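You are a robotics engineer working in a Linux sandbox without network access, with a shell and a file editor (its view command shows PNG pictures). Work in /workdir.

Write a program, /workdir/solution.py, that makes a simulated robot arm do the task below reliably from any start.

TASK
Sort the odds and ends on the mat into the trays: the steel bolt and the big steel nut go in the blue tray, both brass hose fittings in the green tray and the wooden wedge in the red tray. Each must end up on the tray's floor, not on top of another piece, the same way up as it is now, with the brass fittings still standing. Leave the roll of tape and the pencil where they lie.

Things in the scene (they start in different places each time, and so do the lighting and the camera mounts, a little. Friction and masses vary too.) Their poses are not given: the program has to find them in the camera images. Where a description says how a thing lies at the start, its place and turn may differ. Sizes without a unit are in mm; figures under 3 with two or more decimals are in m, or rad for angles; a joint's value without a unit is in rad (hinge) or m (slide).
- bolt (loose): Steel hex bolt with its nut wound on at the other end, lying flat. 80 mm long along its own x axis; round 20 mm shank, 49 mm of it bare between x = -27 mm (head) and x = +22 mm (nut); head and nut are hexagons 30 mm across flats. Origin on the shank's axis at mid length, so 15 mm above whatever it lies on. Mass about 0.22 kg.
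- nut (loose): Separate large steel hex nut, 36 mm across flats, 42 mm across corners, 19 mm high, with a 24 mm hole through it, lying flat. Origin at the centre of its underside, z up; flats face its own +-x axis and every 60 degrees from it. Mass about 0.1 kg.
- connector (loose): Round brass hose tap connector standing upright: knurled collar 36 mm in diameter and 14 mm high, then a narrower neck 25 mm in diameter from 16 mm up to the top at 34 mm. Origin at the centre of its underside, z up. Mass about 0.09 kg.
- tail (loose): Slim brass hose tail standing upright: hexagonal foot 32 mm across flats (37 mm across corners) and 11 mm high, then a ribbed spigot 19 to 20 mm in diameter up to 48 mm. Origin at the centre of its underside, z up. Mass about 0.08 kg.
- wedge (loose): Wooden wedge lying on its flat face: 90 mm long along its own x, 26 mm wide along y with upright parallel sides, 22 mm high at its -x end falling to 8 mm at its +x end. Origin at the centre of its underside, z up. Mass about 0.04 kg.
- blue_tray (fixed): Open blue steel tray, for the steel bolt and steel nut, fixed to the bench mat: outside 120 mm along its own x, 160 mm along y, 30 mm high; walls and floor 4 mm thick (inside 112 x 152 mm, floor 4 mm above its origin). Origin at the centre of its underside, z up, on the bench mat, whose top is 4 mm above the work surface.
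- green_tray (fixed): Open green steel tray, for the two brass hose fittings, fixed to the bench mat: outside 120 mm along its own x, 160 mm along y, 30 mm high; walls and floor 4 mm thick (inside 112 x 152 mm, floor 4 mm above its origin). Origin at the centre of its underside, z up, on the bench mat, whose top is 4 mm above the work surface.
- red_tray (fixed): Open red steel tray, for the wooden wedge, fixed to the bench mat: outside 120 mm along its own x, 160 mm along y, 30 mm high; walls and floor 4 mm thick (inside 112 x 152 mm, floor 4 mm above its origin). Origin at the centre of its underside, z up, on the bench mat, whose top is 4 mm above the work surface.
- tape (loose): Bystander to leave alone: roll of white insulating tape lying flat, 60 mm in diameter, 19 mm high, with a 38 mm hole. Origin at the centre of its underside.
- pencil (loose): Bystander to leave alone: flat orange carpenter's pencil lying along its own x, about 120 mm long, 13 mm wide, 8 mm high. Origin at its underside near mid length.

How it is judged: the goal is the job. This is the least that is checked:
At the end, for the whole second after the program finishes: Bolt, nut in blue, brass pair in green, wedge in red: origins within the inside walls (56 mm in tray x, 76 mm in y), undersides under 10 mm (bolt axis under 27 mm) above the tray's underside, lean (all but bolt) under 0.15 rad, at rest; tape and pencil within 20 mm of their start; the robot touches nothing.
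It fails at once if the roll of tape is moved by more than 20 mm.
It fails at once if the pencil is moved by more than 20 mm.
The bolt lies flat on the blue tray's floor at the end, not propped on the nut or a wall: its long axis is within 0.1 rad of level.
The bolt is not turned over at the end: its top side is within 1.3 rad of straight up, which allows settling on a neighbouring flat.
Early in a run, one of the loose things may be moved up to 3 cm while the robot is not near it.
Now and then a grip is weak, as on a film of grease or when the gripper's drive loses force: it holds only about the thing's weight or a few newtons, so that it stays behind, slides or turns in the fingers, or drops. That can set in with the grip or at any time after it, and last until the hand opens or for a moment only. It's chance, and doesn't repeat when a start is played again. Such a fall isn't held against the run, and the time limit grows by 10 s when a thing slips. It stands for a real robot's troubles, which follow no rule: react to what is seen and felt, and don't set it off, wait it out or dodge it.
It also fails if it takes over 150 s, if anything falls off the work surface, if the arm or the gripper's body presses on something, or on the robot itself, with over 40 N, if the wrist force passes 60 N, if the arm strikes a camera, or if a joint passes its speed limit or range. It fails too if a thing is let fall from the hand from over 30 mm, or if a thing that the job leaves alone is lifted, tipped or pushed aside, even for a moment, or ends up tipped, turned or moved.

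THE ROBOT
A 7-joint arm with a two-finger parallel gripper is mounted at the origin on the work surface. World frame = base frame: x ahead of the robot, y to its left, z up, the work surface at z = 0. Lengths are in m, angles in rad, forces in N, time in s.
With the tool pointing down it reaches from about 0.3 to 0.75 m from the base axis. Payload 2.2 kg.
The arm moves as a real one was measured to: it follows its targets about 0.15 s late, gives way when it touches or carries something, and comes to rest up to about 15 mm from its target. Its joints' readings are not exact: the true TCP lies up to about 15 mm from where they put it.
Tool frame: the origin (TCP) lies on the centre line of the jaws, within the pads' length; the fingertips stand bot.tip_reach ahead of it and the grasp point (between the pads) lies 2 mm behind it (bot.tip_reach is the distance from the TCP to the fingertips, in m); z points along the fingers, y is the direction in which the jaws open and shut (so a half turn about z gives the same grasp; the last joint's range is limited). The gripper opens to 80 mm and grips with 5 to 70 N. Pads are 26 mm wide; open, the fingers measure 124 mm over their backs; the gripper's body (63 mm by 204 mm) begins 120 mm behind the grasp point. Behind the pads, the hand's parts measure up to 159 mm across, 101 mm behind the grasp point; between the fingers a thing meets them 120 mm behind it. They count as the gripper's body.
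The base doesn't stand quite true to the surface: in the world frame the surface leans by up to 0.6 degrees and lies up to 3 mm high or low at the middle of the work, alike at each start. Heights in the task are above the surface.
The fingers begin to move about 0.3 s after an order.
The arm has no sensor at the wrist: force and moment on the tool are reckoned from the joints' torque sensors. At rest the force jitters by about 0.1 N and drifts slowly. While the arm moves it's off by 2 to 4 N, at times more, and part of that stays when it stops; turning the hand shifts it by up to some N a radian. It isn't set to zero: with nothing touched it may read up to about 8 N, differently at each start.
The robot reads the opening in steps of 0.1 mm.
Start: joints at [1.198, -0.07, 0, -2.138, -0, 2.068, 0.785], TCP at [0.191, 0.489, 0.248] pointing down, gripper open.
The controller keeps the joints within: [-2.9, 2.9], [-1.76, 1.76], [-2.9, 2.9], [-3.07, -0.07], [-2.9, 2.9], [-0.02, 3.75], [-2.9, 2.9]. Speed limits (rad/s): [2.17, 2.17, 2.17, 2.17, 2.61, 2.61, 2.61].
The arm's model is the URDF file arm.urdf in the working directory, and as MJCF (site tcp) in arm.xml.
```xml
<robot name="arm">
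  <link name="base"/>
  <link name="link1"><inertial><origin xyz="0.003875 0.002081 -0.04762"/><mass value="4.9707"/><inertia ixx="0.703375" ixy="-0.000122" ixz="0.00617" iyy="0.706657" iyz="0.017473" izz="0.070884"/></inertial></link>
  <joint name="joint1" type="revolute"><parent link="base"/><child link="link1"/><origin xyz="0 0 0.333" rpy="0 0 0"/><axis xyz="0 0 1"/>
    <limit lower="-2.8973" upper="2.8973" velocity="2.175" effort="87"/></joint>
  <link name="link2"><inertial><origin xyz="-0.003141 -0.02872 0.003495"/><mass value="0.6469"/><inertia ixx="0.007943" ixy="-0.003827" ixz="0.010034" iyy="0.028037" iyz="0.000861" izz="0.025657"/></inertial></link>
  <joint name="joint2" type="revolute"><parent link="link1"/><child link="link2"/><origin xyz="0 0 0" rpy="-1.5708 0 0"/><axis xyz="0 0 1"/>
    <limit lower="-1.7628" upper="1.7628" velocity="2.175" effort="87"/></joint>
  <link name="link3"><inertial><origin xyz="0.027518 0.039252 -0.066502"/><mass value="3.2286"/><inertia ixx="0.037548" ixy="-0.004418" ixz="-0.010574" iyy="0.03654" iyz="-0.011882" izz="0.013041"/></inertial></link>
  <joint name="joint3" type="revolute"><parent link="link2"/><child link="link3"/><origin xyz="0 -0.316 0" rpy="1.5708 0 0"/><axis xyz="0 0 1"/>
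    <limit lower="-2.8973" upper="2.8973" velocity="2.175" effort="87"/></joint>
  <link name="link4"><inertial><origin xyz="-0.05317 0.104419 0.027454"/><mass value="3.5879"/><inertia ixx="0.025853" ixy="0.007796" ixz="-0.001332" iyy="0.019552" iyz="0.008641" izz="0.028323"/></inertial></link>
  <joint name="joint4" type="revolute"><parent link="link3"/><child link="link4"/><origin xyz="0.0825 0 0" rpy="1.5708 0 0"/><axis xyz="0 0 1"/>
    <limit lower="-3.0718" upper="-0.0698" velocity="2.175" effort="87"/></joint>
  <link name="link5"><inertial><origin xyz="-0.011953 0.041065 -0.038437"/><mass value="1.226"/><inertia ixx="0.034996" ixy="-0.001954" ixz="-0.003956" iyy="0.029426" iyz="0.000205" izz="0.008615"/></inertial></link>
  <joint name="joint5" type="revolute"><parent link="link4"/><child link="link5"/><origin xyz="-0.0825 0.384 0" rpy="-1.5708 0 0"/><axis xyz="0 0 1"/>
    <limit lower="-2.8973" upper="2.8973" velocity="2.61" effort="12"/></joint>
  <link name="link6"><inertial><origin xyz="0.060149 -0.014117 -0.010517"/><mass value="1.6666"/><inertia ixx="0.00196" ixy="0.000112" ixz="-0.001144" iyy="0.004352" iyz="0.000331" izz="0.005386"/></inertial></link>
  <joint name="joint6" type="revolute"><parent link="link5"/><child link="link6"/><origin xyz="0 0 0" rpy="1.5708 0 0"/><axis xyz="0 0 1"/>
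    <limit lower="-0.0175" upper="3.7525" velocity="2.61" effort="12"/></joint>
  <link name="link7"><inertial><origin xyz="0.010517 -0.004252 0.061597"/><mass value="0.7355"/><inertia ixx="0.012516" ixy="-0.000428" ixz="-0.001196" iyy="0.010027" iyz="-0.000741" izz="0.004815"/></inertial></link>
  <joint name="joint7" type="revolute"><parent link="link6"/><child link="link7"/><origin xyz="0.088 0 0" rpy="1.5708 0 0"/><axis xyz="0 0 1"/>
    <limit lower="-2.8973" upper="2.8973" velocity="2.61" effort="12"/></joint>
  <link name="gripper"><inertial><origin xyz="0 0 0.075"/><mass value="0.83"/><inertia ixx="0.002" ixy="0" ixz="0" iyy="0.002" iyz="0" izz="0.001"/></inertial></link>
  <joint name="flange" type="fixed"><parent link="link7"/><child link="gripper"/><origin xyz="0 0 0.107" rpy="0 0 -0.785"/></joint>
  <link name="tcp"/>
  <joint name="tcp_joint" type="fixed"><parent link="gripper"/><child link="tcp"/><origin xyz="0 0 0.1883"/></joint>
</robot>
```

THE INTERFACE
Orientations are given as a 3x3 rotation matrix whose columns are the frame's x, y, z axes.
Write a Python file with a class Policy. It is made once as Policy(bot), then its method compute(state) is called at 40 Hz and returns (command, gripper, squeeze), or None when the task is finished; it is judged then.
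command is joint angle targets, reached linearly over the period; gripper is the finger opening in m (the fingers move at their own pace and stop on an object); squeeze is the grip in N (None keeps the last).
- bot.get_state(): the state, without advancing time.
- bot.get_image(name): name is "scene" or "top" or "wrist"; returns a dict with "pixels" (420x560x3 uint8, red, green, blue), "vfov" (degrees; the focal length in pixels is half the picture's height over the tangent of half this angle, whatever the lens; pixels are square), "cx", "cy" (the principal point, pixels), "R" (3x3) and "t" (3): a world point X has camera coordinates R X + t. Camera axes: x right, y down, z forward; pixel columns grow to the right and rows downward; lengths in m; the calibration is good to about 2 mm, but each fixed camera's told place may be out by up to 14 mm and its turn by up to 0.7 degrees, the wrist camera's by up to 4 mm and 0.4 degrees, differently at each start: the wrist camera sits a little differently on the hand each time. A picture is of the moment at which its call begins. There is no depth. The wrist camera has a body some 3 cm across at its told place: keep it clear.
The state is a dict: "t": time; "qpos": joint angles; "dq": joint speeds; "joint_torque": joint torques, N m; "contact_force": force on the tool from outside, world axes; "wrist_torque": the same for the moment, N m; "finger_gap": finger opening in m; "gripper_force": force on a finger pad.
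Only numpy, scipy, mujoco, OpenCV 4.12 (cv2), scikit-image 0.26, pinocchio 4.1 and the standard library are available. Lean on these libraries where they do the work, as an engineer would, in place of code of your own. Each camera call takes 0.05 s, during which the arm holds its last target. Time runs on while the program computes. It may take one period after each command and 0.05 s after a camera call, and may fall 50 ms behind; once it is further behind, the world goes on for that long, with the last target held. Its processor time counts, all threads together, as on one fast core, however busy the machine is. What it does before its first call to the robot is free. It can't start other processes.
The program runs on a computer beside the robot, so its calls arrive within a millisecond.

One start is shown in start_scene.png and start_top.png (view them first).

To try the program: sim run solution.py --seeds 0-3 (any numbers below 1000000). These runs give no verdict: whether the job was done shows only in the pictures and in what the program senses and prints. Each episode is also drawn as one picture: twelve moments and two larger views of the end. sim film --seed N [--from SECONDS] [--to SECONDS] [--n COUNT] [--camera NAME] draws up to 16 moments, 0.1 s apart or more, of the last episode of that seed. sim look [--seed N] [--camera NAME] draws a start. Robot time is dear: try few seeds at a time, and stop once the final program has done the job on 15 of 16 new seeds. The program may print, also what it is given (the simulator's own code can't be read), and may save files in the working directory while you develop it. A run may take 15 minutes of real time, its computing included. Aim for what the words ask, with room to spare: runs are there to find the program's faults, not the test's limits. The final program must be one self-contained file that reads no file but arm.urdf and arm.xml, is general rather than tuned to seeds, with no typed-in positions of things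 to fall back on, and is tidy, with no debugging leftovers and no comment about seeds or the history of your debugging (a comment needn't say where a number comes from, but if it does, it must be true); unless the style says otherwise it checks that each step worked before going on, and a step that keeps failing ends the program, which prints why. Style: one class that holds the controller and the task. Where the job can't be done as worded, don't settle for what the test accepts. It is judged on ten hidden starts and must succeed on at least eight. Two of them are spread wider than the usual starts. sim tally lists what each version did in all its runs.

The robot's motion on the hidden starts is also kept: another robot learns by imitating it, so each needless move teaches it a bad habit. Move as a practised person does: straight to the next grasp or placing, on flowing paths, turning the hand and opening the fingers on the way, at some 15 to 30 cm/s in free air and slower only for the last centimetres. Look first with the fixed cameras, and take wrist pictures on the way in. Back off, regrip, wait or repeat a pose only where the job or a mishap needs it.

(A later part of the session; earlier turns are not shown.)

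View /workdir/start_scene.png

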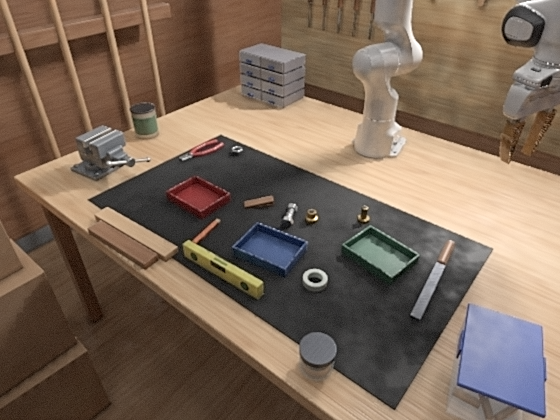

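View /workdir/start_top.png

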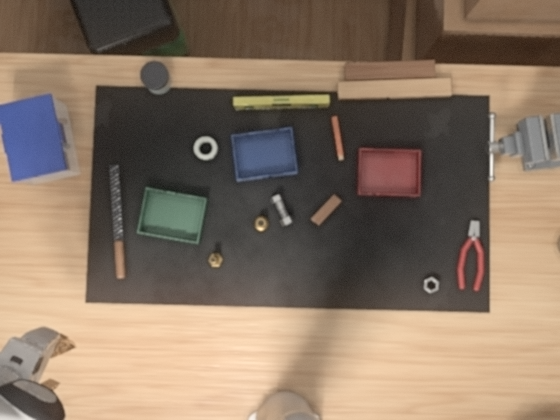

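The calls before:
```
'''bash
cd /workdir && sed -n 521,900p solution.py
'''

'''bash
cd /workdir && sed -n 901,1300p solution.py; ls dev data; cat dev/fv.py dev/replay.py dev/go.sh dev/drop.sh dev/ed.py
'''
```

```text

    @staticmethod
    def project(view, camera, points):
        rays = (points - camera[0]) @ camera[1] @ view.lens.T
        return rays[:, :2] / np.maximum(rays[:, 2:], 0.01)

    @staticmethod
    def unhidden(view, pixels):
        inside = np.all((pixels > 4) & (pixels < np.array(view.clear.shape[::-1]) - 5), axis=1)
        inside[inside] = view.clear[tuple(pixels[inside, ::-1].round().astype(int).T)] > 0
        return inside

    def share_in_view(self, view, thing):
        position, rotation, _ = self.pose(thing)
        points = thing.shape.points[::3] @ rotation.T + position
        return self.unhidden(view, self.project(view, self.camera(view, self.x), points)).mean()

    @staticmethod
    def likeness(colour, pixels, background):
        """How much each pixel looks like a colour, from 0 to 1."""
        hue, saturation, value = cv2.split(cv2.cvtColor(pixels, cv2.COLOR_RGB2HSV))
        bright = fade(value / (background + np.float32(5)), 1.1, 1.6)
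        if colour == "grey":
            return bright * (1 - fade(saturation, 0.15, 0.3))
        centre, half, low, high = COLOURS[colour]
        match = fade(np.abs(wrap(hue - centre, 360)), half + 3, half - 3) * fade(saturation, low, high)
        return match * (0.5 + 0.5 * bright) if colour in ("brass", "wood") else match

    def size_agreement(self, view, form):
        """Weight of each pixel, low on patches of a top picture whose size isn't the shape's."""
        if view.name != "top" or form.kind in self.trays:
            return np.ones(view.clear.shape, np.float32)
        size = form.bright_size or np.sort(np.ptp(form.corners[:, :2], axis=0)) + 0.003
        misfit = (view.patch_sizes - size) / (0.012, 0.018)
        return (0.4 + 0.6 * np.exp(-0.5 * np.sum(misfit ** 2, axis=1))).astype(np.float32)[view.patches]

    def search(self, view, form, centre, radius, yaws, others=()):
        """Best (score, place) of a shape within `radius` of `centre`, clear of `others`, by
        matching its outline to the picture as it falls on a level plane through the shape."""
        cell = max(0.0015, radius / 200, form.radius / 40)
        half = int((form.radius + 0.03) / cell)
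        reach = int(radius / cell)
        size = 2 * (reach + half) + 1
        floor = self.bench(centre) + MAT
        top_only = form.colour == "grey" and form.hole is not None      # a ring's sides are dark
        level = floor + form.height * (1.0 if top_only else 0.5)
        corner = centre - (reach + half) * cell
        eye, rotation, _ = self.camera(view, self.x)
        warp = view.lens @ rotation.T @ np.c_[[cell, 0, 0], [0, cell, 0], np.r_[corner, level] - eye]
        pixels, background, clear, weight = (
            cv2.warpPerspective(layer, warp, (size, size), flags=cv2.WARP_INVERSE_MAP | cv2.INTER_LINEAR)
            for layer in (view.pixels, view.background, view.clear, self.size_agreement(view, form)))
        cue = self.likeness(form.colour, pixels, background)
        if form.kind in self.trays and cue.max() > 0.9:     # colour bleeds well beyond a tray's edge
            chroma = np.ptp(pixels, axis=2)
            cue *= fade(chroma / np.percentile(chroma[(cue > 0.9) & (clear > 0)], 75), 0.3, 0.7)
        cue = np.where(clear, cue * weight, 0.2).astype(np.float32)

        def draw(canvas, corners, origin, value):
            flat = eye[:2] + (corners - eye)[:, :2] * (level - eye[2]) / (corners - eye)[:, 2:]
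            hull = cv2.convexHull(((flat - origin) / cell * 16).astype(np.int32))
            cv2.fillConvexPoly(canvas, hull, value, shift=4)

        for other in others:
            position, rotation, _ = self.pose(other)
            draw(cue, other.shape.corners @ rotation.T + position, corner, 0)
        best = (-1.0, None)
        margin = cv2.getStructuringElement(cv2.MORPH_ELLIPSE, (2 * int((0.005 + 0.2 * form.radius) / cell) + 1,) * 2)
        for yaw in yaws:
            inside = np.zeros((2 * half + 1,) * 2, np.float32)
            rotation, position, origin = turn(0, 0, yaw), np.r_[centre, floor], centre - half * cell
            for part in form.parts:
                part = part[part[:, 2] > 0] if top_only else part
                draw(inside, part @ rotation.T + position, origin, 1)
            if top_only:
                draw(inside, form.hole @ rotation.T + position, origin, 0)
            around = cv2.dilate(inside, margin) - inside
            scores = cv2.matchTemplate(cue, inside / inside.sum() - around / around.sum(), cv2.TM_CCORR)
            _, score, _, cell_index = cv2.minMaxLoc(scores)
            if score > best[0]:
                best = (score, np.r_[centre + (np.array(cell_index) - reach) * cell, yaw])
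        return best

    @staticmethod
    def visible_edges(form, eye):
        """Edge points that an eye in the shape's frame sees, their tangents, and their outward
        directions (zero on a crease)."""
        rays = eye - form.points
        first, second = (np.sum(rays * n, axis=1) > 0 for n in (form.first, form.second))
        rim = first != second
        keep = rim | first & second & (np.sum(form.first * form.second, axis=1) < 0.7) & bool(form.colour)
        points, rays, part = form.points[keep], rays[keep], form.part[keep]
        seen = np.ones(len(points), bool)
        for index, planes in enumerate(form.planes if len(form.planes) > 1 else ()):
            outside, rate = points @ planes[:, :3].T + planes[:, 3] - 2e-4, rays @ planes[:, :3].T
            crossing = -outside / np.where(np.abs(rate) < 1e-9, 1e-9, rate)
            enter = np.where(rate < 0, crossing, 0).max(axis=1).clip(0)
            leave = np.where(rate >= 0, crossing, 1).min(axis=1)
            seen &= (part == index) | (enter > leave)
        outward = (form.first + form.second) * rim[:, None]
        edges = np.c_[form.points, form.tangents, outward][keep][seen]
        if form.hole is not None:
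            a, b = form.hole, np.roll(form.hole, 1, axis=0)
            along = (b - a) / np.linalg.norm(b - a, axis=1, keepdims=True)
            edges = np.vstack([edges] + [np.c_[a + (b - a) * s, along, -(a + b) * [1, 1, 0]]
                                         for s in (0.25, 0.5, 0.75)])
        return edges[:, :3], edges[:, 3:6], edges[:, 6:]

    def edge_offsets(self, view, colour, pixels, normals, radius):
        """Distance along each normal to the picture's edge, and that edge's strength (0 to 1)."""
        steps = np.arange(-np.ceil(radius) - 1, np.ceil(radius) + 1.1, 0.5)
        grid = (pixels[:, None] + steps[:, None] * normals[:, None]).astype(np.float32)
        profile = cv2.remap(view.pixels, grid, None, cv2.INTER_LINEAR, borderMode=cv2.BORDER_REPLICATE)
        if colour in self.trays and radius > 4:     # only where the tray's colour gives way to the mat
            chroma = np.ptp(profile, axis=2) * self.likeness(colour, profile, 0).round()
            beyond = self.likeness(colour, cv2.remap(view.pixels, grid + 7 * normals[:, None].astype(np.float32),
                                                     None, cv2.INTER_LINEAR), 0)
            slope = -6 * gaussian_filter1d(chroma, 2.5, order=1).clip(None, 0) * (1 - beyond)
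        else:
            slope = 1.6 * np.linalg.norm(gaussian_filter1d(profile, 0.8, axis=1, order=1), axis=2)
        rows = np.arange(len(pixels))
        peak = 1 + (slope * np.exp(-0.5 * (steps / radius) ** 2))[:, 1:-1].argmax(axis=1)
        before, top, after = (slope[rows, peak + k] for k in (-1, 0, 1))
        refined = 0.25 * (before - after) / np.minimum(before - 2 * top + after, -1e-3)
        return steps[peak] + refined.clip(-0.25, 0.25), fade(top, 5, 20) * (top >= np.maximum(before, after))

    def fit(self, view, form, locate, guess, radii):
        """Iterated Kalman update from a shape's edges, starting at the state `guess`.
        locate(x) gives the shape's pose. `support` is the share of edge points that were met."""
        x = guess
        for radius in radii:
            position, rotation, moves = locate(x)
            camera = eye, axes, camera_moves = self.camera(view, x)
            points, tangents, outward = self.visible_edges(form, rotation.T @ (eye - position))
            points = points @ rotation.T + position
            pixels = self.project(view, camera, points)
            usable = self.unhidden(view, pixels)
            if usable.sum() < 12:
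                return None
            points, pixels, rays = points[usable], pixels[usable], points[usable] - eye
            across = np.cross(rays, tangents[usable] @ rotation.T)
            side = np.sign(np.sum(across * (outward[usable] @ rotation.T), axis=1))
            across *= np.where(side < 0, -1, 1)[:, None]
            across /= np.linalg.norm((across @ axes)[:, :2], axis=1, keepdims=True) + 1e-12
            offset, strength = self.edge_offsets(view, form.colour, pixels, (across @ axes)[:, :2], radius)

            # Pixels per unit of motion relative to the camera, and per pixel of swelling by blur.
            gain = across * (view.lens[0, 0] / (rays @ axes[:, 2]))[:, None]
            rows = np.c_[gain, np.cross(points, gain), np.abs(side)]
            relative = np.vstack([moves - camera_moves, np.zeros(len(x))])
            prior = relative @ self.cov @ relative.T
            prior[6, 6] = 0.5 ** 2
            if form.tilt:       # a fallen piece's height, tilt and roll are only roughly known
                play = twists(position + [0, 0, form.height / 2]) * [0, 0, 0.003, 0.15, 0.15, 0]
                prior[:6, :6] += play @ play.T
            blur = rows[:, :6] @ camera_moves[:, LAG[0]] * max(EXPOSURE + 2 * x[LAG[0]], 0)
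            noise = np.hypot(0.5, blur / 3)     # pixels
            innovation, miss = offset + rows @ (relative @ (x - self.x)), offset
            for scale in (radius, radius / 2, radius / 3):
                weight = strength / (1 + (miss / scale) ** 2) ** 2 * min(1, 12 / len(rows)) / noise ** 2
                information = rows.T @ (weight[:, None] * rows)
                solver = np.linalg.inv(np.eye(7) + information @ prior)
                pull = solver @ (rows.T @ (weight * innovation))
                miss = innovation - rows @ (prior @ pull)
            spread = self.cov @ relative.T
            x = self.x + spread @ pull
        return Record(x=x, cov=self.cov - spread @ solver @ information @ spread.T,
                      support=np.average(strength * np.exp(-0.5 * (miss / (1.4 * noise)) ** 2), weights=1 / noise),
                      surprise=pull @ prior @ pull)

    def accept(self, result):
        self.x, self.cov = result.x, (result.cov + result.cov.T) / 2

    def fit_thing(self, view, thing, form, place, radii):
        guess = self.x.copy()
        guess[thing.index] = place
        return self.fit(view, form, lambda x: self.pose(thing, x), guess, radii)

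    def uncertainty(self, view, thing):
        """Standard deviation of a thing's place as seen from a camera."""
        position, _, moves = self.pose(thing)
        relative = (twists(-position) @ (moves - self.camera(view, self.x)[2]))[:2]
        return np.sqrt(np.linalg.eigvalsh(relative @ self.cov @ relative.T)[-1])

    def see_tray(self, view, tray):
        expected = 2500 * self.uncertainty(view, tray)      # pixels
        for radius in (expected, max(25, 1.5 * expected)):
            radii = [r for r in (radius, radius / 2.5) if r > 5] + [5, 4, 3, 2]
            result = self.fit_thing(view, tray, tray.shape, self.x[tray.index], radii)
            if result and result.support > 0.4 and result.surprise < 30:
                self.accept(result)
                tray.sightings += 1
                return

    def see_fingers(self, view):
        """The fingertips show how the wrist camera sits on the hand."""
        shift = np.outer(self.fingers.part * 2 - 1, [0, view.gap / 2, 0])
        fingers = altered(self.fingers, points=self.fingers.points + shift)
        bare = altered(view, clear=np.ones_like(view.clear), dq=np.zeros(7))
        result = self.fit(bare, fingers, lambda x: self.hand(view.q, x), self.x, (6, 4, 3, 2))
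        if result and result.support > 0.42 and result.surprise < 20:
            self.accept(result)
            self.finger_sightings += 1

    def try_as(self, view, thing, form, place, afresh):
        """Fits a loose thing as `form` near `place`, leaving the estimate as it is."""
        saved = self.x.copy(), self.cov.copy(), thing.level
        if afresh:
            self.put(thing, place, 0.01)
        self.x[thing.index[2]] = place[2]
        self.cov[thing.index, thing.index] += np.array([3e-4, 3e-4, 0.15]) ** 2
        result = self.fit_thing(view, thing, form, place, (5, 3, 2))
        if result:
            result.form, result.level = form, thing.level
        self.x, self.cov, thing.level = saved
        return result

    def adopt(self, view, thing, result):
        """Takes a fit as the truth about a loose thing."""
        self.accept(result)
        if result.form.kind != thing.shape.kind:
            self.twin_of(thing).shape = self.shapes[thing.shape.kind]
        thing.shape, thing.level = result.form, result.level
        thing.sightings, thing.seen_at, thing.misses = thing.sightings + 1, view.time, 0

    def twin_of(self, thing):
        """The other fitting, as long as it is open which of the two is which."""
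        pair = [p for p in self.pieces if p.shape.colour == "brass"]
        if any(p is thing for p in pair) and all(p.status == WAITING and not p.grips for p in pair):
            return pair[pair[0] is thing]
        return None

    def lookalikes(self, thing):
        """The things of the same colour whose places are known well enough to rule them out."""
        return [t for t in self.things[3:] if t is not thing and t.known and t.status != LOST
                and t.shape.colour == thing.shape.colour and (t.sightings or thing.status == LOST)]

    @staticmethod
    def turns_to_try(form):
        """Turns that the outline alone doesn't tell apart."""
        return {0: (0,), np.pi / 3: (0, -0.35, 0.35), np.pi: (0,)}.get(form.period, (0, np.pi))

    def see_loose(self, view, thing):
        """Finds a loose thing near its last place. It may have been moved since."""
        form, expected = thing.shape, self.x[thing.index].copy()
        sigma = self.uncertainty(view, thing)
        radius = 0.036 + 2 * sigma
        yaws = expected[2] + (np.arange(-2, 3) * 0.2 if form.period else np.zeros(1))
        score, place = self.search(view, form, expected[:2], radius, yaws, self.lookalikes(thing))
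        yield
        moved = (np.linalg.norm(place[:2] - expected[:2]) > 0.004 + 2 * sigma
                 or not any(tray.sightings for tray in self.trays.values()))
        options = [(form, 0)]
        twin = self.twin_of(thing)
        if not form.tilt:
            options = [(f, a) for f in ([form, twin.shape] if twin else [form]) for a in self.turns_to_try(f)]
        results = [self.try_as(view, thing, f, place + [0, 0, a], moved) for f, a in options if score > MIN_SCORE]
        best = max(filter(None, results), key=lambda r: r.support, default=None)
        if best and best.support > MIN_SUPPORT[bool(form.tilt)] and best.surprise < 30:
            self.adopt(view, thing, best)
            if thing.status == SET_DOWN:
                thing.status = SORTED if self.is_home(thing) else WAITING
        else:
            thing.misses += 1

    def recognise(self, view, piece, centre, radius):
        """Looks for a lost piece in all the ways it may lie. True if it is found."""
        found = []
        for form in [self.shapes[piece.shape.kind]] + [f for f in self.fallen if f.kind == piece.shape.kind]:
            yaws = np.arange(0, form.period + 1e-6, 0.2)
            score, place = self.search(view, form, centre, radius, yaws, self.lookalikes(piece))
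            for extra in self.turns_to_try(form) if score > MIN_SCORE else ():
                result = self.try_as(view, piece, form, place + [0, 0, extra], True)
                if result and result.support > MIN_SUPPORT[bool(form.tilt)]:
                    found.append((result.support + score - 0.05 * bool(form.tilt), result))
        if found:
            self.adopt(view, piece, max(found, key=lambda pair: pair[0])[1])
        return bool(found)

    def is_home(self, piece):
        return not piece.shape.tilt and self.tray_at(self.x[piece.index[:2]]) == TRAY_OF[piece.shape.kind]

    def would_see(self, thing, share=0.65):
        """Whether enough of a thing would show in a wrist picture taken now."""
        view = altered(self.last_view, q=self.state["qpos"], gap=self.state["finger_gap"])
        self.mask_hand(view)
        return self.share_in_view(view, thing) > share

    def wrist_look(self, things):
        """Takes a wrist picture and works through it, a little in each period."""
        self.lead = PERIOD          # the arm holds its target while the picture is taken
        yield
        view = self.take("wrist")
        if self.finger_sightings < 4 and not self.held and abs(view.gap - self.opening) < 0.001:
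            self.see_fingers(view)
        for tray in self.trays.values():
            if self.share_in_view(view, tray) > 0.35:
                self.see_tray(view, tray)
        for thing in things:
            if self.share_in_view(view, thing) > 0.6:
                yield from self.see_loose(view, thing)

    def survey(self):
        """Finds everything in a picture from above; what else lies on the mat is clutter."""
        view = self.top_view = self.take("top")
        for thing in self.things:
            form = thing.shape
            yaws = np.arange(0, min(form.period, np.pi) + 1e-6, 0.18)
            score, place = self.search(view, form, WORK_CENTRE, WORK_REACH, yaws,
                                       [t for t in self.things if t.known])
            if score < 0.15 and (form.kind in TRAY_OF or form.kind in self.trays):
                raise Failure(f"can't find the {form.kind}")
            if score < 0.3 and form.kind in ("tape", "pencil"):
                continue
            self.put(thing, place, 0.05)
            result = self.fit_thing(view, thing, form, place, (3, 2, 2))
            if result:
                self.accept(result)
            self.cov[thing.index, thing.index] += np.array([0.0015, 0.0015, 0.02]) ** 2
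        clutter = view.standing_out.copy()
        for thing in (t for t in self.things if t.known):
            position, rotation, _ = self.pose(thing)
            outline = self.project(view, self.camera(view, self.x), thing.shape.corners @ rotation.T + position)
            hull = cv2.convexHull(outline.round().astype(np.int32))
            cv2.polylines(cv2.fillConvexPoly(clutter, hull, 0), [hull], True, 0, 7)
        clutter = cv2.morphologyEx(clutter, cv2.MORPH_OPEN, np.ones((2, 2), np.uint8))
        self.clutter = np.argwhere(clutter[::2, ::2])[:, ::-1] * 2.0

    # ------------------------------------------------------------------ planning

    def obstacles(self, without):
        """Points on everything but one piece."""
        eye, rotation, _ = self.camera(self.top_view, self.x)
        rays = np.c_[self.clutter, np.ones(len(self.clutter))] @ np.linalg.inv(self.top_view.lens).T @ rotation.T
        clouds = [eye + rays * (0.015 - eye[2]) / rays[:, 2:] + [0, 0, 0.025]]
        for thing in self.things:
            if thing is not without and thing.known:
                position, rotation, _ = self.pose(thing)
                unsure = self.twin_of(thing) and not thing.sightings        # it may be the taller fitting
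                clouds.append((self.shapes["tail"] if unsure else thing.shape).outline @ rotation.T + position)
        return np.vstack(clouds)

    def finger_room(self, points, pose, opening):
        """Least distance from the fingers, and the space they close through, to any point."""
        local = (points - pose[:3]) @ hand_rotation(*pose[3:5])
        behind = self.bot.tip_reach - local[:, 2]
        thickness = 0.006 + 0.45 * behind.clip(0, 0.08)
        gaps = np.c_[np.abs(local[:, 0]) - PAD_HALF_WIDTH, np.abs(local[:, 1]) - opening / 2 - thickness, -behind]
        return np.min(np.linalg.norm(gaps.clip(0), axis=1) + gaps.max(axis=1).clip(None, 0), initial=1.0)

    @staticmethod
    def hand_yaws(xy, first, step):
        """The yaws first + k step that the last joint reaches at xy with room to spare."""
        middle = np.arctan2(xy[1], xy[0]) + 0.785 - first
        return first + step * np.arange(np.ceil((middle - 2.4) / step), np.floor((middle + 2.4) / step) + 1)

    def turning_cost(self, pose, yaw_now):
        here = self.destination()[:5]
        strain = max(self.strain(here + share * (pose - here)) for share in (0.3, 0.65, 1))
        return 0.3 * abs(pose[3] - yaw_now) + 0.12 * abs(pose[3] - np.arctan2(pose[1], pose[0])) + strain

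    def grasp_pose(self, piece, hold, yaw):
        """The hand's pose on a piece, at the fitting yaw nearest to `yaw`."""
        position, rotation, _ = self.pose(piece)
        piece_yaw = self.x[piece.index[2]]
        if hold.step:
            yaw += wrap(piece_yaw + hold.yaw - yaw, hold.step)
        pitch = -hold.lean * np.sign(np.cos(yaw - piece_yaw))
        tips = position + rotation @ hold.point
        return np.r_[tips - hand_rotation(yaw, pitch)[:, 2] * self.bot.tip_reach, yaw, pitch]

    def plan_grasp(self, piece, yaw_now):
        """The grasp with room for the fingers that takes the least turning."""
        place = self.x[piece.index]
        points = self.obstacles(piece)
        points = points[np.linalg.norm(points[:, :2] - place[:2], axis=1) < 0.1]
        plans = []
        for hold in piece.shape.grips:
            first, step = (place[2] + hold.yaw, hold.step) if hold.step else (yaw_now, np.pi / 10)
            for yaw in self.hand_yaws(place, first, step):
```

```text
                pose = self.grasp_pose(piece, hold, yaw)
                effort = hold.cost + 2.5 * piece.failed.count(hold.lean) + self.turning_cost(pose, yaw_now)
                for spare in (0.024, 0.016, 0.01):
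                    room = self.finger_room(points, pose, hold.width + spare)
                    cost = effort + 200 * max(0.01 - room, 0) + 600 * max(0.002 - room, 0) + 80 * (0.024 - spare)
                    plans.append(Record(cost=cost, hold=hold, yaw=yaw, room=room, opening=hold.width + spare))
        return min(plans, key=lambda plan: plan.cost)

    def placing_pose(self, piece, spot, yaw):
        """The hand's pose that sets the held piece on the floor at `spot` in its tray."""
        position, rotation, _ = self.pose(self.trays[TRAY_OF[piece.shape.kind]])
        floor = position + rotation @ np.r_[spot, FLOOR - MAT]
        return np.r_[floor - hand_rotation(yaw, piece.pitch) @ piece.in_hand[0], yaw, piece.pitch]

    def plan_placing(self, piece):
        """The spot and yaw with room for piece and fingers, leaving room for a piece to come."""
        form, kind, here = piece.shape, TRAY_OF[piece.shape.kind], self.destination()
        position, rotation, _ = self.pose(self.trays[kind])
        points = self.obstacles(piece)
        points = points[np.all(np.abs((points - position) @ rotation)[:, :2] < TRAY_INSIDE + 0.003, axis=1)]
        tree = cKDTree(points[:, :2])
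        footprint = form.outline[::4]
        if form.tilt:       # it will be stood up from here, with the hand leaning over its top end
            footprint = np.vstack([footprint, [[0.04, 0, 0], [0.05, 0, 0], [0.06, 0, 0]]])
        footprint = footprint @ piece.in_hand[1].T + piece.in_hand[0]
        shared = any(p is not piece and p.status in (WAITING, LOST) and TRAY_OF[p.shape.kind] == kind
                     for p in self.pieces)
        step = np.pi if shared and form.kind == "bolt" else np.pi / 8
        yaws = self.hand_yaws(position, np.arctan2(rotation[1, 0], rotation[0, 0]), step)
        poses = [self.placing_pose(piece, (0, 0), yaw) for yaw in yaws]
        efforts = [self.turning_cost(pose, here[3]) for pose in poses]
        if form.tilt:
            lean = -form.grips[0].lean * np.sign(piece.in_hand[1][0, 0])
            efforts = [effort + self.strain(np.r_[pose[:4], lean]) for effort, pose in zip(efforts, poses)]

        def best_of(spots):
            plans = []
            for spot, (yaw, effort) in itertools.product(spots, zip(yaws, efforts)):
                pose = self.placing_pose(piece, spot, yaw)
                covered = footprint @ hand_rotation(*pose[3:5]).T + pose[:3]
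                room = min(self.finger_room(points, pose, piece.width + RELEASE), tree.query(covered[:, :2])[0].min())
                cost = (effort + 200 * max(0.015 - room, 0) + 600 * max(0.005 - room, 0)
                        + 2 * np.linalg.norm(pose[:2] - here[:2]))
                plans.append(Record(cost=cost, spot=spot, yaw=yaw, room=room))
            return min(plans, key=lambda plan: plan.cost)

        plan = best_of([(0, -0.036), (0, 0.036)] + [(0, 0)] * (not shared))
        if plan.room < 0.005:
            plan = best_of(list(itertools.product((-0.027, 0, 0.027), (-0.048, -0.036, -0.02, 0, 0.02, 0.036, 0.048))))
        return plan

    def next_piece(self, waiting):
        """First piece of the shortest round that starts with one the fingers have room for."""
        here = self.destination()

        def length(order):
            stops = [here[:2]]
            for piece in order:
                stops += [self.x[t.index[:2]] for t in (piece, self.trays[TRAY_OF[piece.shape.kind]])]
            return np.linalg.norm(np.diff(stops, axis=0), axis=1).sum()

        ranked = {id(order[0]): order[0] for order in sorted(itertools.permutations(waiting), key=length)}
        ranked = sorted(ranked.values(), key=lambda piece: not piece.grips)
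        return next((p for p in ranked if self.plan_grasp(p, here[3]).room > 0.003), ranked[0])

    def safe_heights(self, poses):
        """For each reference pose, the height at which hand and load clear what stands below."""
        told = self.forward(self.state["qpos"])[0]
        shift = told - self.hand(self.state["qpos"], self.x)[0]
        points = self.obstacles(self.held) + shift
        ground = self.bench(told) + shift[2] + 0.015
        below = [points[near, 2].max(initial=ground)
                 for near in cKDTree(points[:, :2]).query_ball_point(poses[:, :2], 0.075)]
        lowest = np.array([[x, 0, self.bot.tip_reach] for x in (-PAD_HALF_WIDTH, PAD_HALF_WIDTH)])
        if self.held:
            lowest = np.vstack([lowest, self.held.shape.corners @ self.held.in_hand[1].T + self.held.in_hand[0]])
        hanging = np.outer(np.cos(poses[:, 4]), lowest[:, 2]) - np.outer(np.sin(poses[:, 4]), lowest[:, 0])
        return below + hanging.max(axis=1) + 0.01

    @staticmethod
    def apart(poses, pose):
        """Whether poses are far enough from `pose`, sideways or by turning, to brush a neighbour."""
        return np.linalg.norm((poses - pose) * [1, 1, 0, 0.05, 0.05, 0, 0], axis=1) > 0.003

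    def cross_to(self, goal, least_height, dip=0.0):
        """Sets off for above a true pose: up and across, overlapping as far as the things below
        allow. `dip` rounds the corner into a descent that has yet to be decided."""
        start, end = self.destination(), self.to_readings(goal)
        across = (end - start) * [1, 1, 0, 1, 1, 1, 1]
        swing = np.arctan2(end[1], end[0]) - np.arctan2(start[1], start[0])
        turning = max(abs(across[3]), abs(across[3] - swing)) / TURN + np.abs(across[4:]).max() / TILT
        distance = np.linalg.norm([*across[:2], max(start[2] - VIEW_HEIGHT, 0)])
        cross = stroke(across, 0, max(distance / CRUISE, turning), 0.45)
        times = np.linspace(0, end_of(cross), 40)
        poses = start + np.outer(progress(cross, times), across)
        safe = self.safe_heights(poses)
        top = max(safe.max() + 0.008, least_height + end[2] - goal[2], end[2] + 0.025)
        rise = vertical(top - start[2], 0, CLIMB, 0.3)
        if top < start[2]:
            rise = stroke(rise.delta, 0, max(rise.span, cross.span), cross.ramp)
        while cross.start < end_of(rise) and np.any(
                self.apart(poses, start) & (start[2] + rise.delta[2] * progress(rise, times + cross.start) < safe)):
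            cross.start += 0.04
        begin = self.bot.get_state()["t"]
        rise.start, cross.start = begin, begin + cross.start
        self.origin, self.strokes = start, [rise, cross]
        if dip:
            depth = min(dip, top - safe[-10:].max())
            self.strokes.append(stroke(-depth * np.eye(7)[2], max(end_of(cross) - 0.4, rise.start + rise.span), 0.35, 0.3))

    def descend_to(self, goal, creep):
        """Adds the way down to a true pose, begun as early as is safe and ended slowly."""
        end = self.destination()
        fall = vertical(min(self.to_readings(goal)[2] + creep - end[2], 0), 0, SINK, 0.35)
        arrival = max([self.now] + [end_of(s) for s in self.strokes if s.delta[[0, 1, 3, 4]].any()])
        times = np.linspace(self.now, arrival, 25)
        poses = self.reference(times)
        safe, apart = self.safe_heights(poses), self.apart(poses, end)
        fall.start = max(self.now + 2 * PERIOD, arrival - 0.45, max(end_of(s) for s in self.strokes) - 0.45)
        while fall.start < arrival and np.any(apart & (poses[:, 2] + fall.delta[2] * progress(fall, times) < safe)):
            fall.start += 0.04
        rest = self.to_readings(goal)[2] - end[2] - fall.delta[2]
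        slow = vertical(rest, fall.start + fall.span + 0.1, CREEP, 0.2)
        self.strokes += [fall, slow]
        return Record(strokes=[fall, slow], sinking=fall.start + 0.2, creeping=slow.start + 0.3)

    def steer(self, goal, with_height):
        """Bends the path under way so that it ends at a true pose, or above it. Returns by how far."""
        change = (self.to_readings(goal) - self.destination()) * [1, 1, with_height, 1, 1, 1, 1]
        size = max(np.linalg.norm(change[:3]), 0.15 * abs(change[3]), 0.25 * np.abs(change[4:]).max())
        if size > 0.0005:
            self.strokes.append(stroke(change, self.now + PERIOD, size / 0.1, 0.3))
        return np.linalg.norm(change[:2])

    # ------------------------------------------------------------------ the task

    def come_down_on(self, aim, watch, ready, least_height, creep):
        """Moves over and down to the pose aim(may_replan), which is asked again after each picture.
        watch(going_down) runs in every period, and the way down begins once ready() holds.
        Returns the height still to go when the hand stopped, or None if it had to give up."""
        self.cross_to(aim(False), least_height, 0.025 if least_height else 0)
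        descent, steered_by = None, self.last_view
        usual = self.state["contact_force"].copy()
        while not descent or self.time_left() > -DELAY:
            if self.held and self.state["finger_gap"] < max(self.held.gap - 0.007, EMPTY_GAP):
                self.brake(self.strokes)
                return None
            if not self.seeing:
                if steered_by is not self.last_view:
                    steered_by = self.last_view
                    if self.steer(aim(not descent), bool(descent)) > 0.008 and descent:
                        self.brake(descent.strokes)
                        descent = None
                if not descent and ready() and self.time_left() < 0.55:
                    descent = self.descend_to(aim(False), creep)
                elif not descent and self.time_left() < -0.8:
                    return None
            watch(bool(descent))

            extra = self.state["contact_force"] - usual
            sinking = descent and self.now > descent.sinking
            creeping = descent and self.now > descent.creeping
            usual += extra * [0.1, 0.1, 0.01 if sinking else 0.2]
            if np.linalg.norm(extra) > KNOCK or sinking and extra[2] > (TOUCH if creeping else 2 * TOUCH):
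                left = self.forward(self.state["qpos"])[0][2] - self.destination()[2]
                self.freeze()
                if creeping or not (sinking and self.held):
                    return left if sinking else None
                # Too soon for the floor. The piece may hang low: feel again before letting go.
                self.strokes = [vertical(-left, self.now + 0.2, CREEP, 0.2)]
                descent = Record(strokes=self.strokes, sinking=self.now + 0.2, creeping=self.now + 0.2)
                for _ in range(8):
                    yield
            yield
        return 0.0

    def check_set_down(self):
        """The pieces just set down that a wrist picture would now show."""
        height = self.reference(self.now - DELAY)[2]
        return [p for p in self.pieces if p.status == SET_DOWN and p.misses < 3
                and height > p.shape.height + 0.05 and self.would_see(p)]

    def pick(self, piece):
        """Goes for a piece, looking on the way in, and grips it. True if it is then held."""
        plan = self.plan_grasp(piece, self.destination()[3])
        near_since = np.inf

        def aim(may_replan):
            nonlocal plan
            if may_replan or not any(plan.hold is hold for hold in piece.shape.grips):
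                plan = self.plan_grasp(piece, plan.yaw)
            return self.grasp_pose(piece, plan.hold, plan.yaw)

        def watch(going_down):
            nonlocal near_since
            here, place = self.reference(self.now - DELAY), self.x[piece.index[:2]]
            distance = np.linalg.norm(here[:2] - place)
            if distance < 0.15:
                near_since = min(near_since, self.now)
            if going_down and self.time_left() < 0.3:
                self.opening = 0.0
            elif here[2] > 0.07:
                self.opening = plan.opening
            if self.seeing or going_down and here[2] < 0.09 or self.now < self.last_view.time + 0.2:
                return
            wanted = self.check_set_down()
            due = self.now > piece.seen_at + 0.35 and distance < 0.15 or not piece.sightings and distance < 0.3
            if due and here[2] > 0.09 and self.would_see(piece):
                wanted += [piece] + [t for t in self.things[3:] if t is not piece and t.known and t.status == WAITING
                                     and t.seen_at < self.now - 2
                                     and np.linalg.norm(self.x[t.index[:2]] - place) < 0.1 + t.shape.radius]
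            if wanted:
                self.seeing = self.wrist_look(wanted)

        def ready():
            return piece.seen_at > near_since or piece.shape.tilt and self.time_left() < 0

        left = yield from self.come_down_on(aim, watch, ready, VIEW_HEIGHT, 0.008)
        piece.grips += 1
        if left is None:
            self.opening = plan.opening
            return False
        gap = 0.0
        if left < 0.006:
            self.opening = 0.0
            gap = yield from self.close_on_whatever_is_there()
        if not 0.35 * plan.hold.width < gap < plan.hold.width + 0.004:     # the pads give a good deal
            piece.failed.append(plan.hold.lean)
            yield from self.let_go(plan.opening)
            return False

        hand, axes, _ = self.hand(self.state["qpos"], self.x)
        position, rotation, _ = self.pose(piece)
        form, piece.pitch = piece.shape, 0.0
        if plan.hold.lean:
            position, rotation = position + rotation @ form.upright[0], rotation @ form.upright[1]
            piece.pitch = np.clip(self.destination()[4] * (1 - form.tilt / plan.hold.lean), -MAX_LEAN, MAX_LEAN)
            piece.shape = self.shapes[form.kind]
        piece.in_hand = (axes.T @ (position - hand) * [1, 0, 1], axes.T @ rotation)
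        piece.gap, piece.width, self.held = gap, plan.hold.width, piece
        return True

    def place(self, piece):
        """Carries the held piece to its tray and sets it down by feel. True if it got there."""
        tray = self.trays[TRAY_OF[piece.shape.kind]]
        plan, set_off = self.plan_placing(piece), self.now

        def aim(_):
            return self.placing_pose(piece, plan.spot, plan.yaw) - [0, 0, OVERREACH, 0, 0]

        def ready():
            return tray.sightings and (self.last_view.time > set_off or self.time_left() < 0.3)

        def watch(going_down):
            due = self.last_view.time < set_off or not tray.sightings and self.now > self.last_view.time + 0.25
            if due and not self.seeing and self.time_left() < (0.4 if tray.sightings else 0.9) and self.would_see(tray, 0.45):
                self.seeing = self.wrist_look([])

        left = yield from self.come_down_on(aim, watch, ready, 0, OVERREACH + 0.01)
        self.follow_hand(piece)
        if left is None:
            return False
        yield from self.let_go(piece.width + RELEASE)
        piece.status, piece.misses = LOST if piece.shape.tilt else SET_DOWN, 0
        return True

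    def follow_hand(self, piece):
        hand, axes, _ = self.hand(self.state["qpos"], self.x)
        position, rotation = hand + axes @ piece.in_hand[0], axes @ piece.in_hand[1]
        self.put(piece, np.r_[position[:2], np.arctan2(rotation[1, 0], rotation[0, 0])], 0.003)

    def let_go(self, opening):
        gap, deadline = self.state["finger_gap"], self.now + 1.0
        self.held, self.opening = None, opening
        while self.state["finger_gap"] < min(gap + 0.005, opening - 0.002) and self.now < deadline:
            yield

    def move(self, piece):
        """One try at bringing a piece to its tray."""
        if piece.grips == MAX_TRIES:
            raise Failure(f"the {piece.shape.kind} isn't in its tray after {MAX_TRIES} tries")
        if (yield from self.pick(piece)):
            for _ in range(MAX_TRIES):
                if (yield from self.place(piece)):
                    return
                piece.gap = yield from self.close_on_whatever_is_there()
                if piece.gap < EMPTY_GAP:
                    break
                yield from self.finish_move()
            else:
                raise Failure(f"can't set the {piece.shape.kind} down in its tray")
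        print(f"The {piece.shape.kind} isn't in the hand at {self.now:.1f} s; looking for it.")
        self.held, piece.status = None, LOST
        for other in self.pieces:       # a falling piece may have knocked one that was in place
            if other.status == SORTED and np.linalg.norm(self.x[other.index[:2]] - self.x[piece.index[:2]]) < 0.12:
                other.status, other.misses = SET_DOWN, 0

    def hover(self, xy, height, yaw, opening):
        """Goes to look from above xy; the fingers open once they are clear of things."""
        yield from self.finish_move()
        self.cross_to(np.r_[xy, height - 0.025, min(self.hand_yaws(xy, yaw, 0.1), key=lambda a: abs(a - yaw)), 0], height)
        while self.time_left() > -DELAY or self.seeing:
            if self.reference(self.now)[2] > 0.07:
                self.opening = opening
            yield

    def look_for(self, piece):
        """Finds a piece that was lost, or set down and not yet seen: from just above its last
        place, then from higher up, then with the top camera while the arm stands aside."""
        piece.searches += 1
        if piece.searches > MAX_TRIES + 1:
            raise Failure(f"keep losing the {piece.shape.kind}")
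        centre, yaw = self.x[piece.index[:2]].copy(), self.destination()[3]
        if piece.status == SET_DOWN:
            yield from self.hover(centre, VIEW_HEIGHT, yaw, self.opening)
            yield from self.wrist_look([piece])
            if piece.status != SET_DOWN:
                return
        piece.status = LOST
        for height, back, radius in ((VIEW_HEIGHT + 0.02, 0.02, 0.08), (0.22, 0.05, 0.16), (None, 0, 0)):
            if height:
                xy = centre - back * np.array([np.cos(yaw), np.sin(yaw)])
                xy *= np.clip(np.hypot(*xy), 0.33, 0.72) / np.hypot(*xy)
                yield from self.hover(xy, height, yaw, 0.06)
                yield from self.wrist_look([])
                found = self.recognise(self.last_view, piece, centre, radius)
            else:
                yield from self.hover(self.home[:2], self.home[2], self.home[3], 0.06)
                found = self.recognise(self.take("top"), piece, WORK_CENTRE, WORK_REACH)
            if found:
                piece.status = SORTED if self.is_home(piece) and height else WAITING
                for other in self.check_set_down() if height else ():
                    yield from self.see_loose(self.last_view, other)
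                yield
                return
        raise Failure(f"can't find the {piece.shape.kind}")

    def run(self):
        self.see_fingers(self.take("wrist"))
        self.survey()
        yield
        while True:
            lost, waiting, unchecked = ([p for p in self.pieces if p.status == status]
                                        for status in (LOST, WAITING, SET_DOWN))
            doubtful = lost + [p for p in unchecked if p.misses >= 3 or not waiting]
            if doubtful:
                here = self.destination()[:2]
                yield from self.look_for(min(doubtful, key=lambda p: np.linalg.norm(self.x[p.index[:2]] - here)))
            elif waiting:
                yield from self.move(self.next_piece(waiting))
            else:
                print("All five pieces were seen in their trays.")
                return
data:
p0_1799224252.699686.pkl
p0_1799224252.7104225.pkl
p1.pkl
r14704.pkl
r19155.pkl
r28203.pkl
r31327.pkl
r34334.pkl
r42599.pkl
r56358.pkl
r56741.pkl
r5694.pkl
r64696.pkl
r65415.pkl
r66025.pkl
r70717.pkl
r72027.pkl
r75932.pkl
r8095.pkl
r96018.pkl

dev:
col.py
drop.sh
dropping.py
droptail.py
e1.py
ed.py
ends.py
fake.py
fing.py
fv.py
go.sh
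ident.py
ikpath.py
lean.py
logged.py
offline.py
probe0.py
probe1.py
replay.py
show.py
speed.py
tail.py
tops.py
v0.py
from offline import *
rows=[]
for name in '96018 8095 65415 42599 72027 5694'.split():
    L=pickle.load(open(f'data/r{name}.pkl','rb')); pics=[p for p in L['pics'] if p['n']=='wrist']; row=[]
    ok=[p for p in pics if p['st']['t']==0 or p['st']['finger_gap']>.04 and np.ptp([k['st']['finger_gap'] for k in L['ticks'] if abs(k['st']['t']-p['st']['t'])<.09])<.001]
    for p in [ok[0],ok[3],ok[6]]:
        if p['im']['pixels'].ndim<3: p['im']['pixels']=cv2.imdecode(p['im']['pixels'],1)
        b=Bot(); b.st,b.im=p['st'],p['im']; P=V(b); v=P.take('wrist'); P.see_fingers(v); print(P.x[S.MOUNT]*1e3); v.clear[:]=1; v.dq=v.dq*0
        row.append(overlay(P,v,b.im['pixels'],4)[860:1160,620:1320])
    rows.append(np.hstack(row))
cv2.imwrite('m.png',np.vstack(rows))
from offline import *
import collections
def replay(name,verbose=False):
    L=pickle.load(open(f'data/r{name}.pkl','rb')); pics=[p for p in L['pics'] if 'x' in p or p is L['pics'][0]]
    for p in pics:
        if p['im']['pixels'].ndim<3: p['im']['pixels']=cv2.imdecode(p['im']['pixels'],1)
    sup=collections.defaultdict(list)
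    class R(S.Policy):
        def fit(s,v,f,*a):
            r=super().fit(v,f,*a); s.cur[f.kind]=max(s.cur.get(f.kind,(0,0)),(r.support,r.surprise) if r else (0,0)); return r
    b=Bot(); b.st,b.im=pics[0]['st'],pics[0]['im']; P=R(b); P.cur={}; v=P.take('wrist'); P.see_fingers(v); f0=dict(P.cur); b.st,b.im=pics[1]['st'],pics[1]['im']; P.survey()
    held={k['st']['t']:k['held'] for k in L['ticks']}; was=set()
    for p in pics[2:]:
        if p['n']!='wrist': continue
        b.st,b.im=p['st'],p['im']; P.state=b.st; P.cur={}; h=held[min(held,key=lambda t:abs(t-b.st['t']))]; off=len(p['x'])-30
        for i,(t,f) in enumerate(zip(P.things,p['forms'])):
            x=p['x'][off+3*i:off+3*i+3]
            if i>2 and np.linalg.norm(x[:2]-P.x[t.index[:2]])>.06: P.put(t,x,.003); t.shape=P.shapes[f[0]]; t.grips=1
        P.opening=b.st['finger_gap'] if np.ptp([k['st']['finger_gap'] for k in L['ticks'] if abs(k['st']['t']-b.st['t'])<.09])<.001 else 1; P.finger_sightings+=100*bool(h); list(P.wrist_look([] if h else [t for t in P.pieces if np.linalg.norm(P.x[t.index[:2]]-P.forward(b.st['qpos'])[0][:2])<.15])); P.finger_sightings%=100
        for k,v in P.cur.items(): sup['tray' if k in P.trays else k].append(v[0])
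        if verbose: print(f"{b.st['t']:.2f}",' '.join(f'{k} {v[0]:.2f}/{v[1]:.0f}' for k,v in P.cur.items()))
    print(name,f0,' '.join(f'{k} {np.percentile(v,20):.2f}/{np.median(v):.2f}' for k,v in sorted(sup.items())),'mount',P.x[S.MOUNT]*1e3,'bench',P.x[S.BENCH]*1e3,'lag',P.x[28]*1e3)
for n in sys.argv[1:] or '65415 64696 5694 42599 34334 72027 96018 66025 8095 75932'.split(): replay(n,len(sys.argv)>1)
#!/bin/bash
cd /workdir; cat solution.py dev/tail.py > dev/logged.py; sim run dev/logged.py --seeds $1
#!/bin/bash
cd /workdir; (cat solution.py dev/tail.py; echo "KINDS='${2:-bolt nut wedge tail connector}'.split(); SALT=${3:-0}"; cat dev/droptail.py) > dev/dropping.py; sim run dev/dropping.py --seeds $1
s=open('/workdir/solution.py').read()
def between(a,b,new):
    global s
    i=s.index(a); j=s.index(b,i) if b else len(s); s=s[:i]+new+s[j:]
def rep(a,b):
    global s
    assert a in s,a
    s=s.replace(a,b)
def save(): open('/workdir/solution.py','w').write(s)
```

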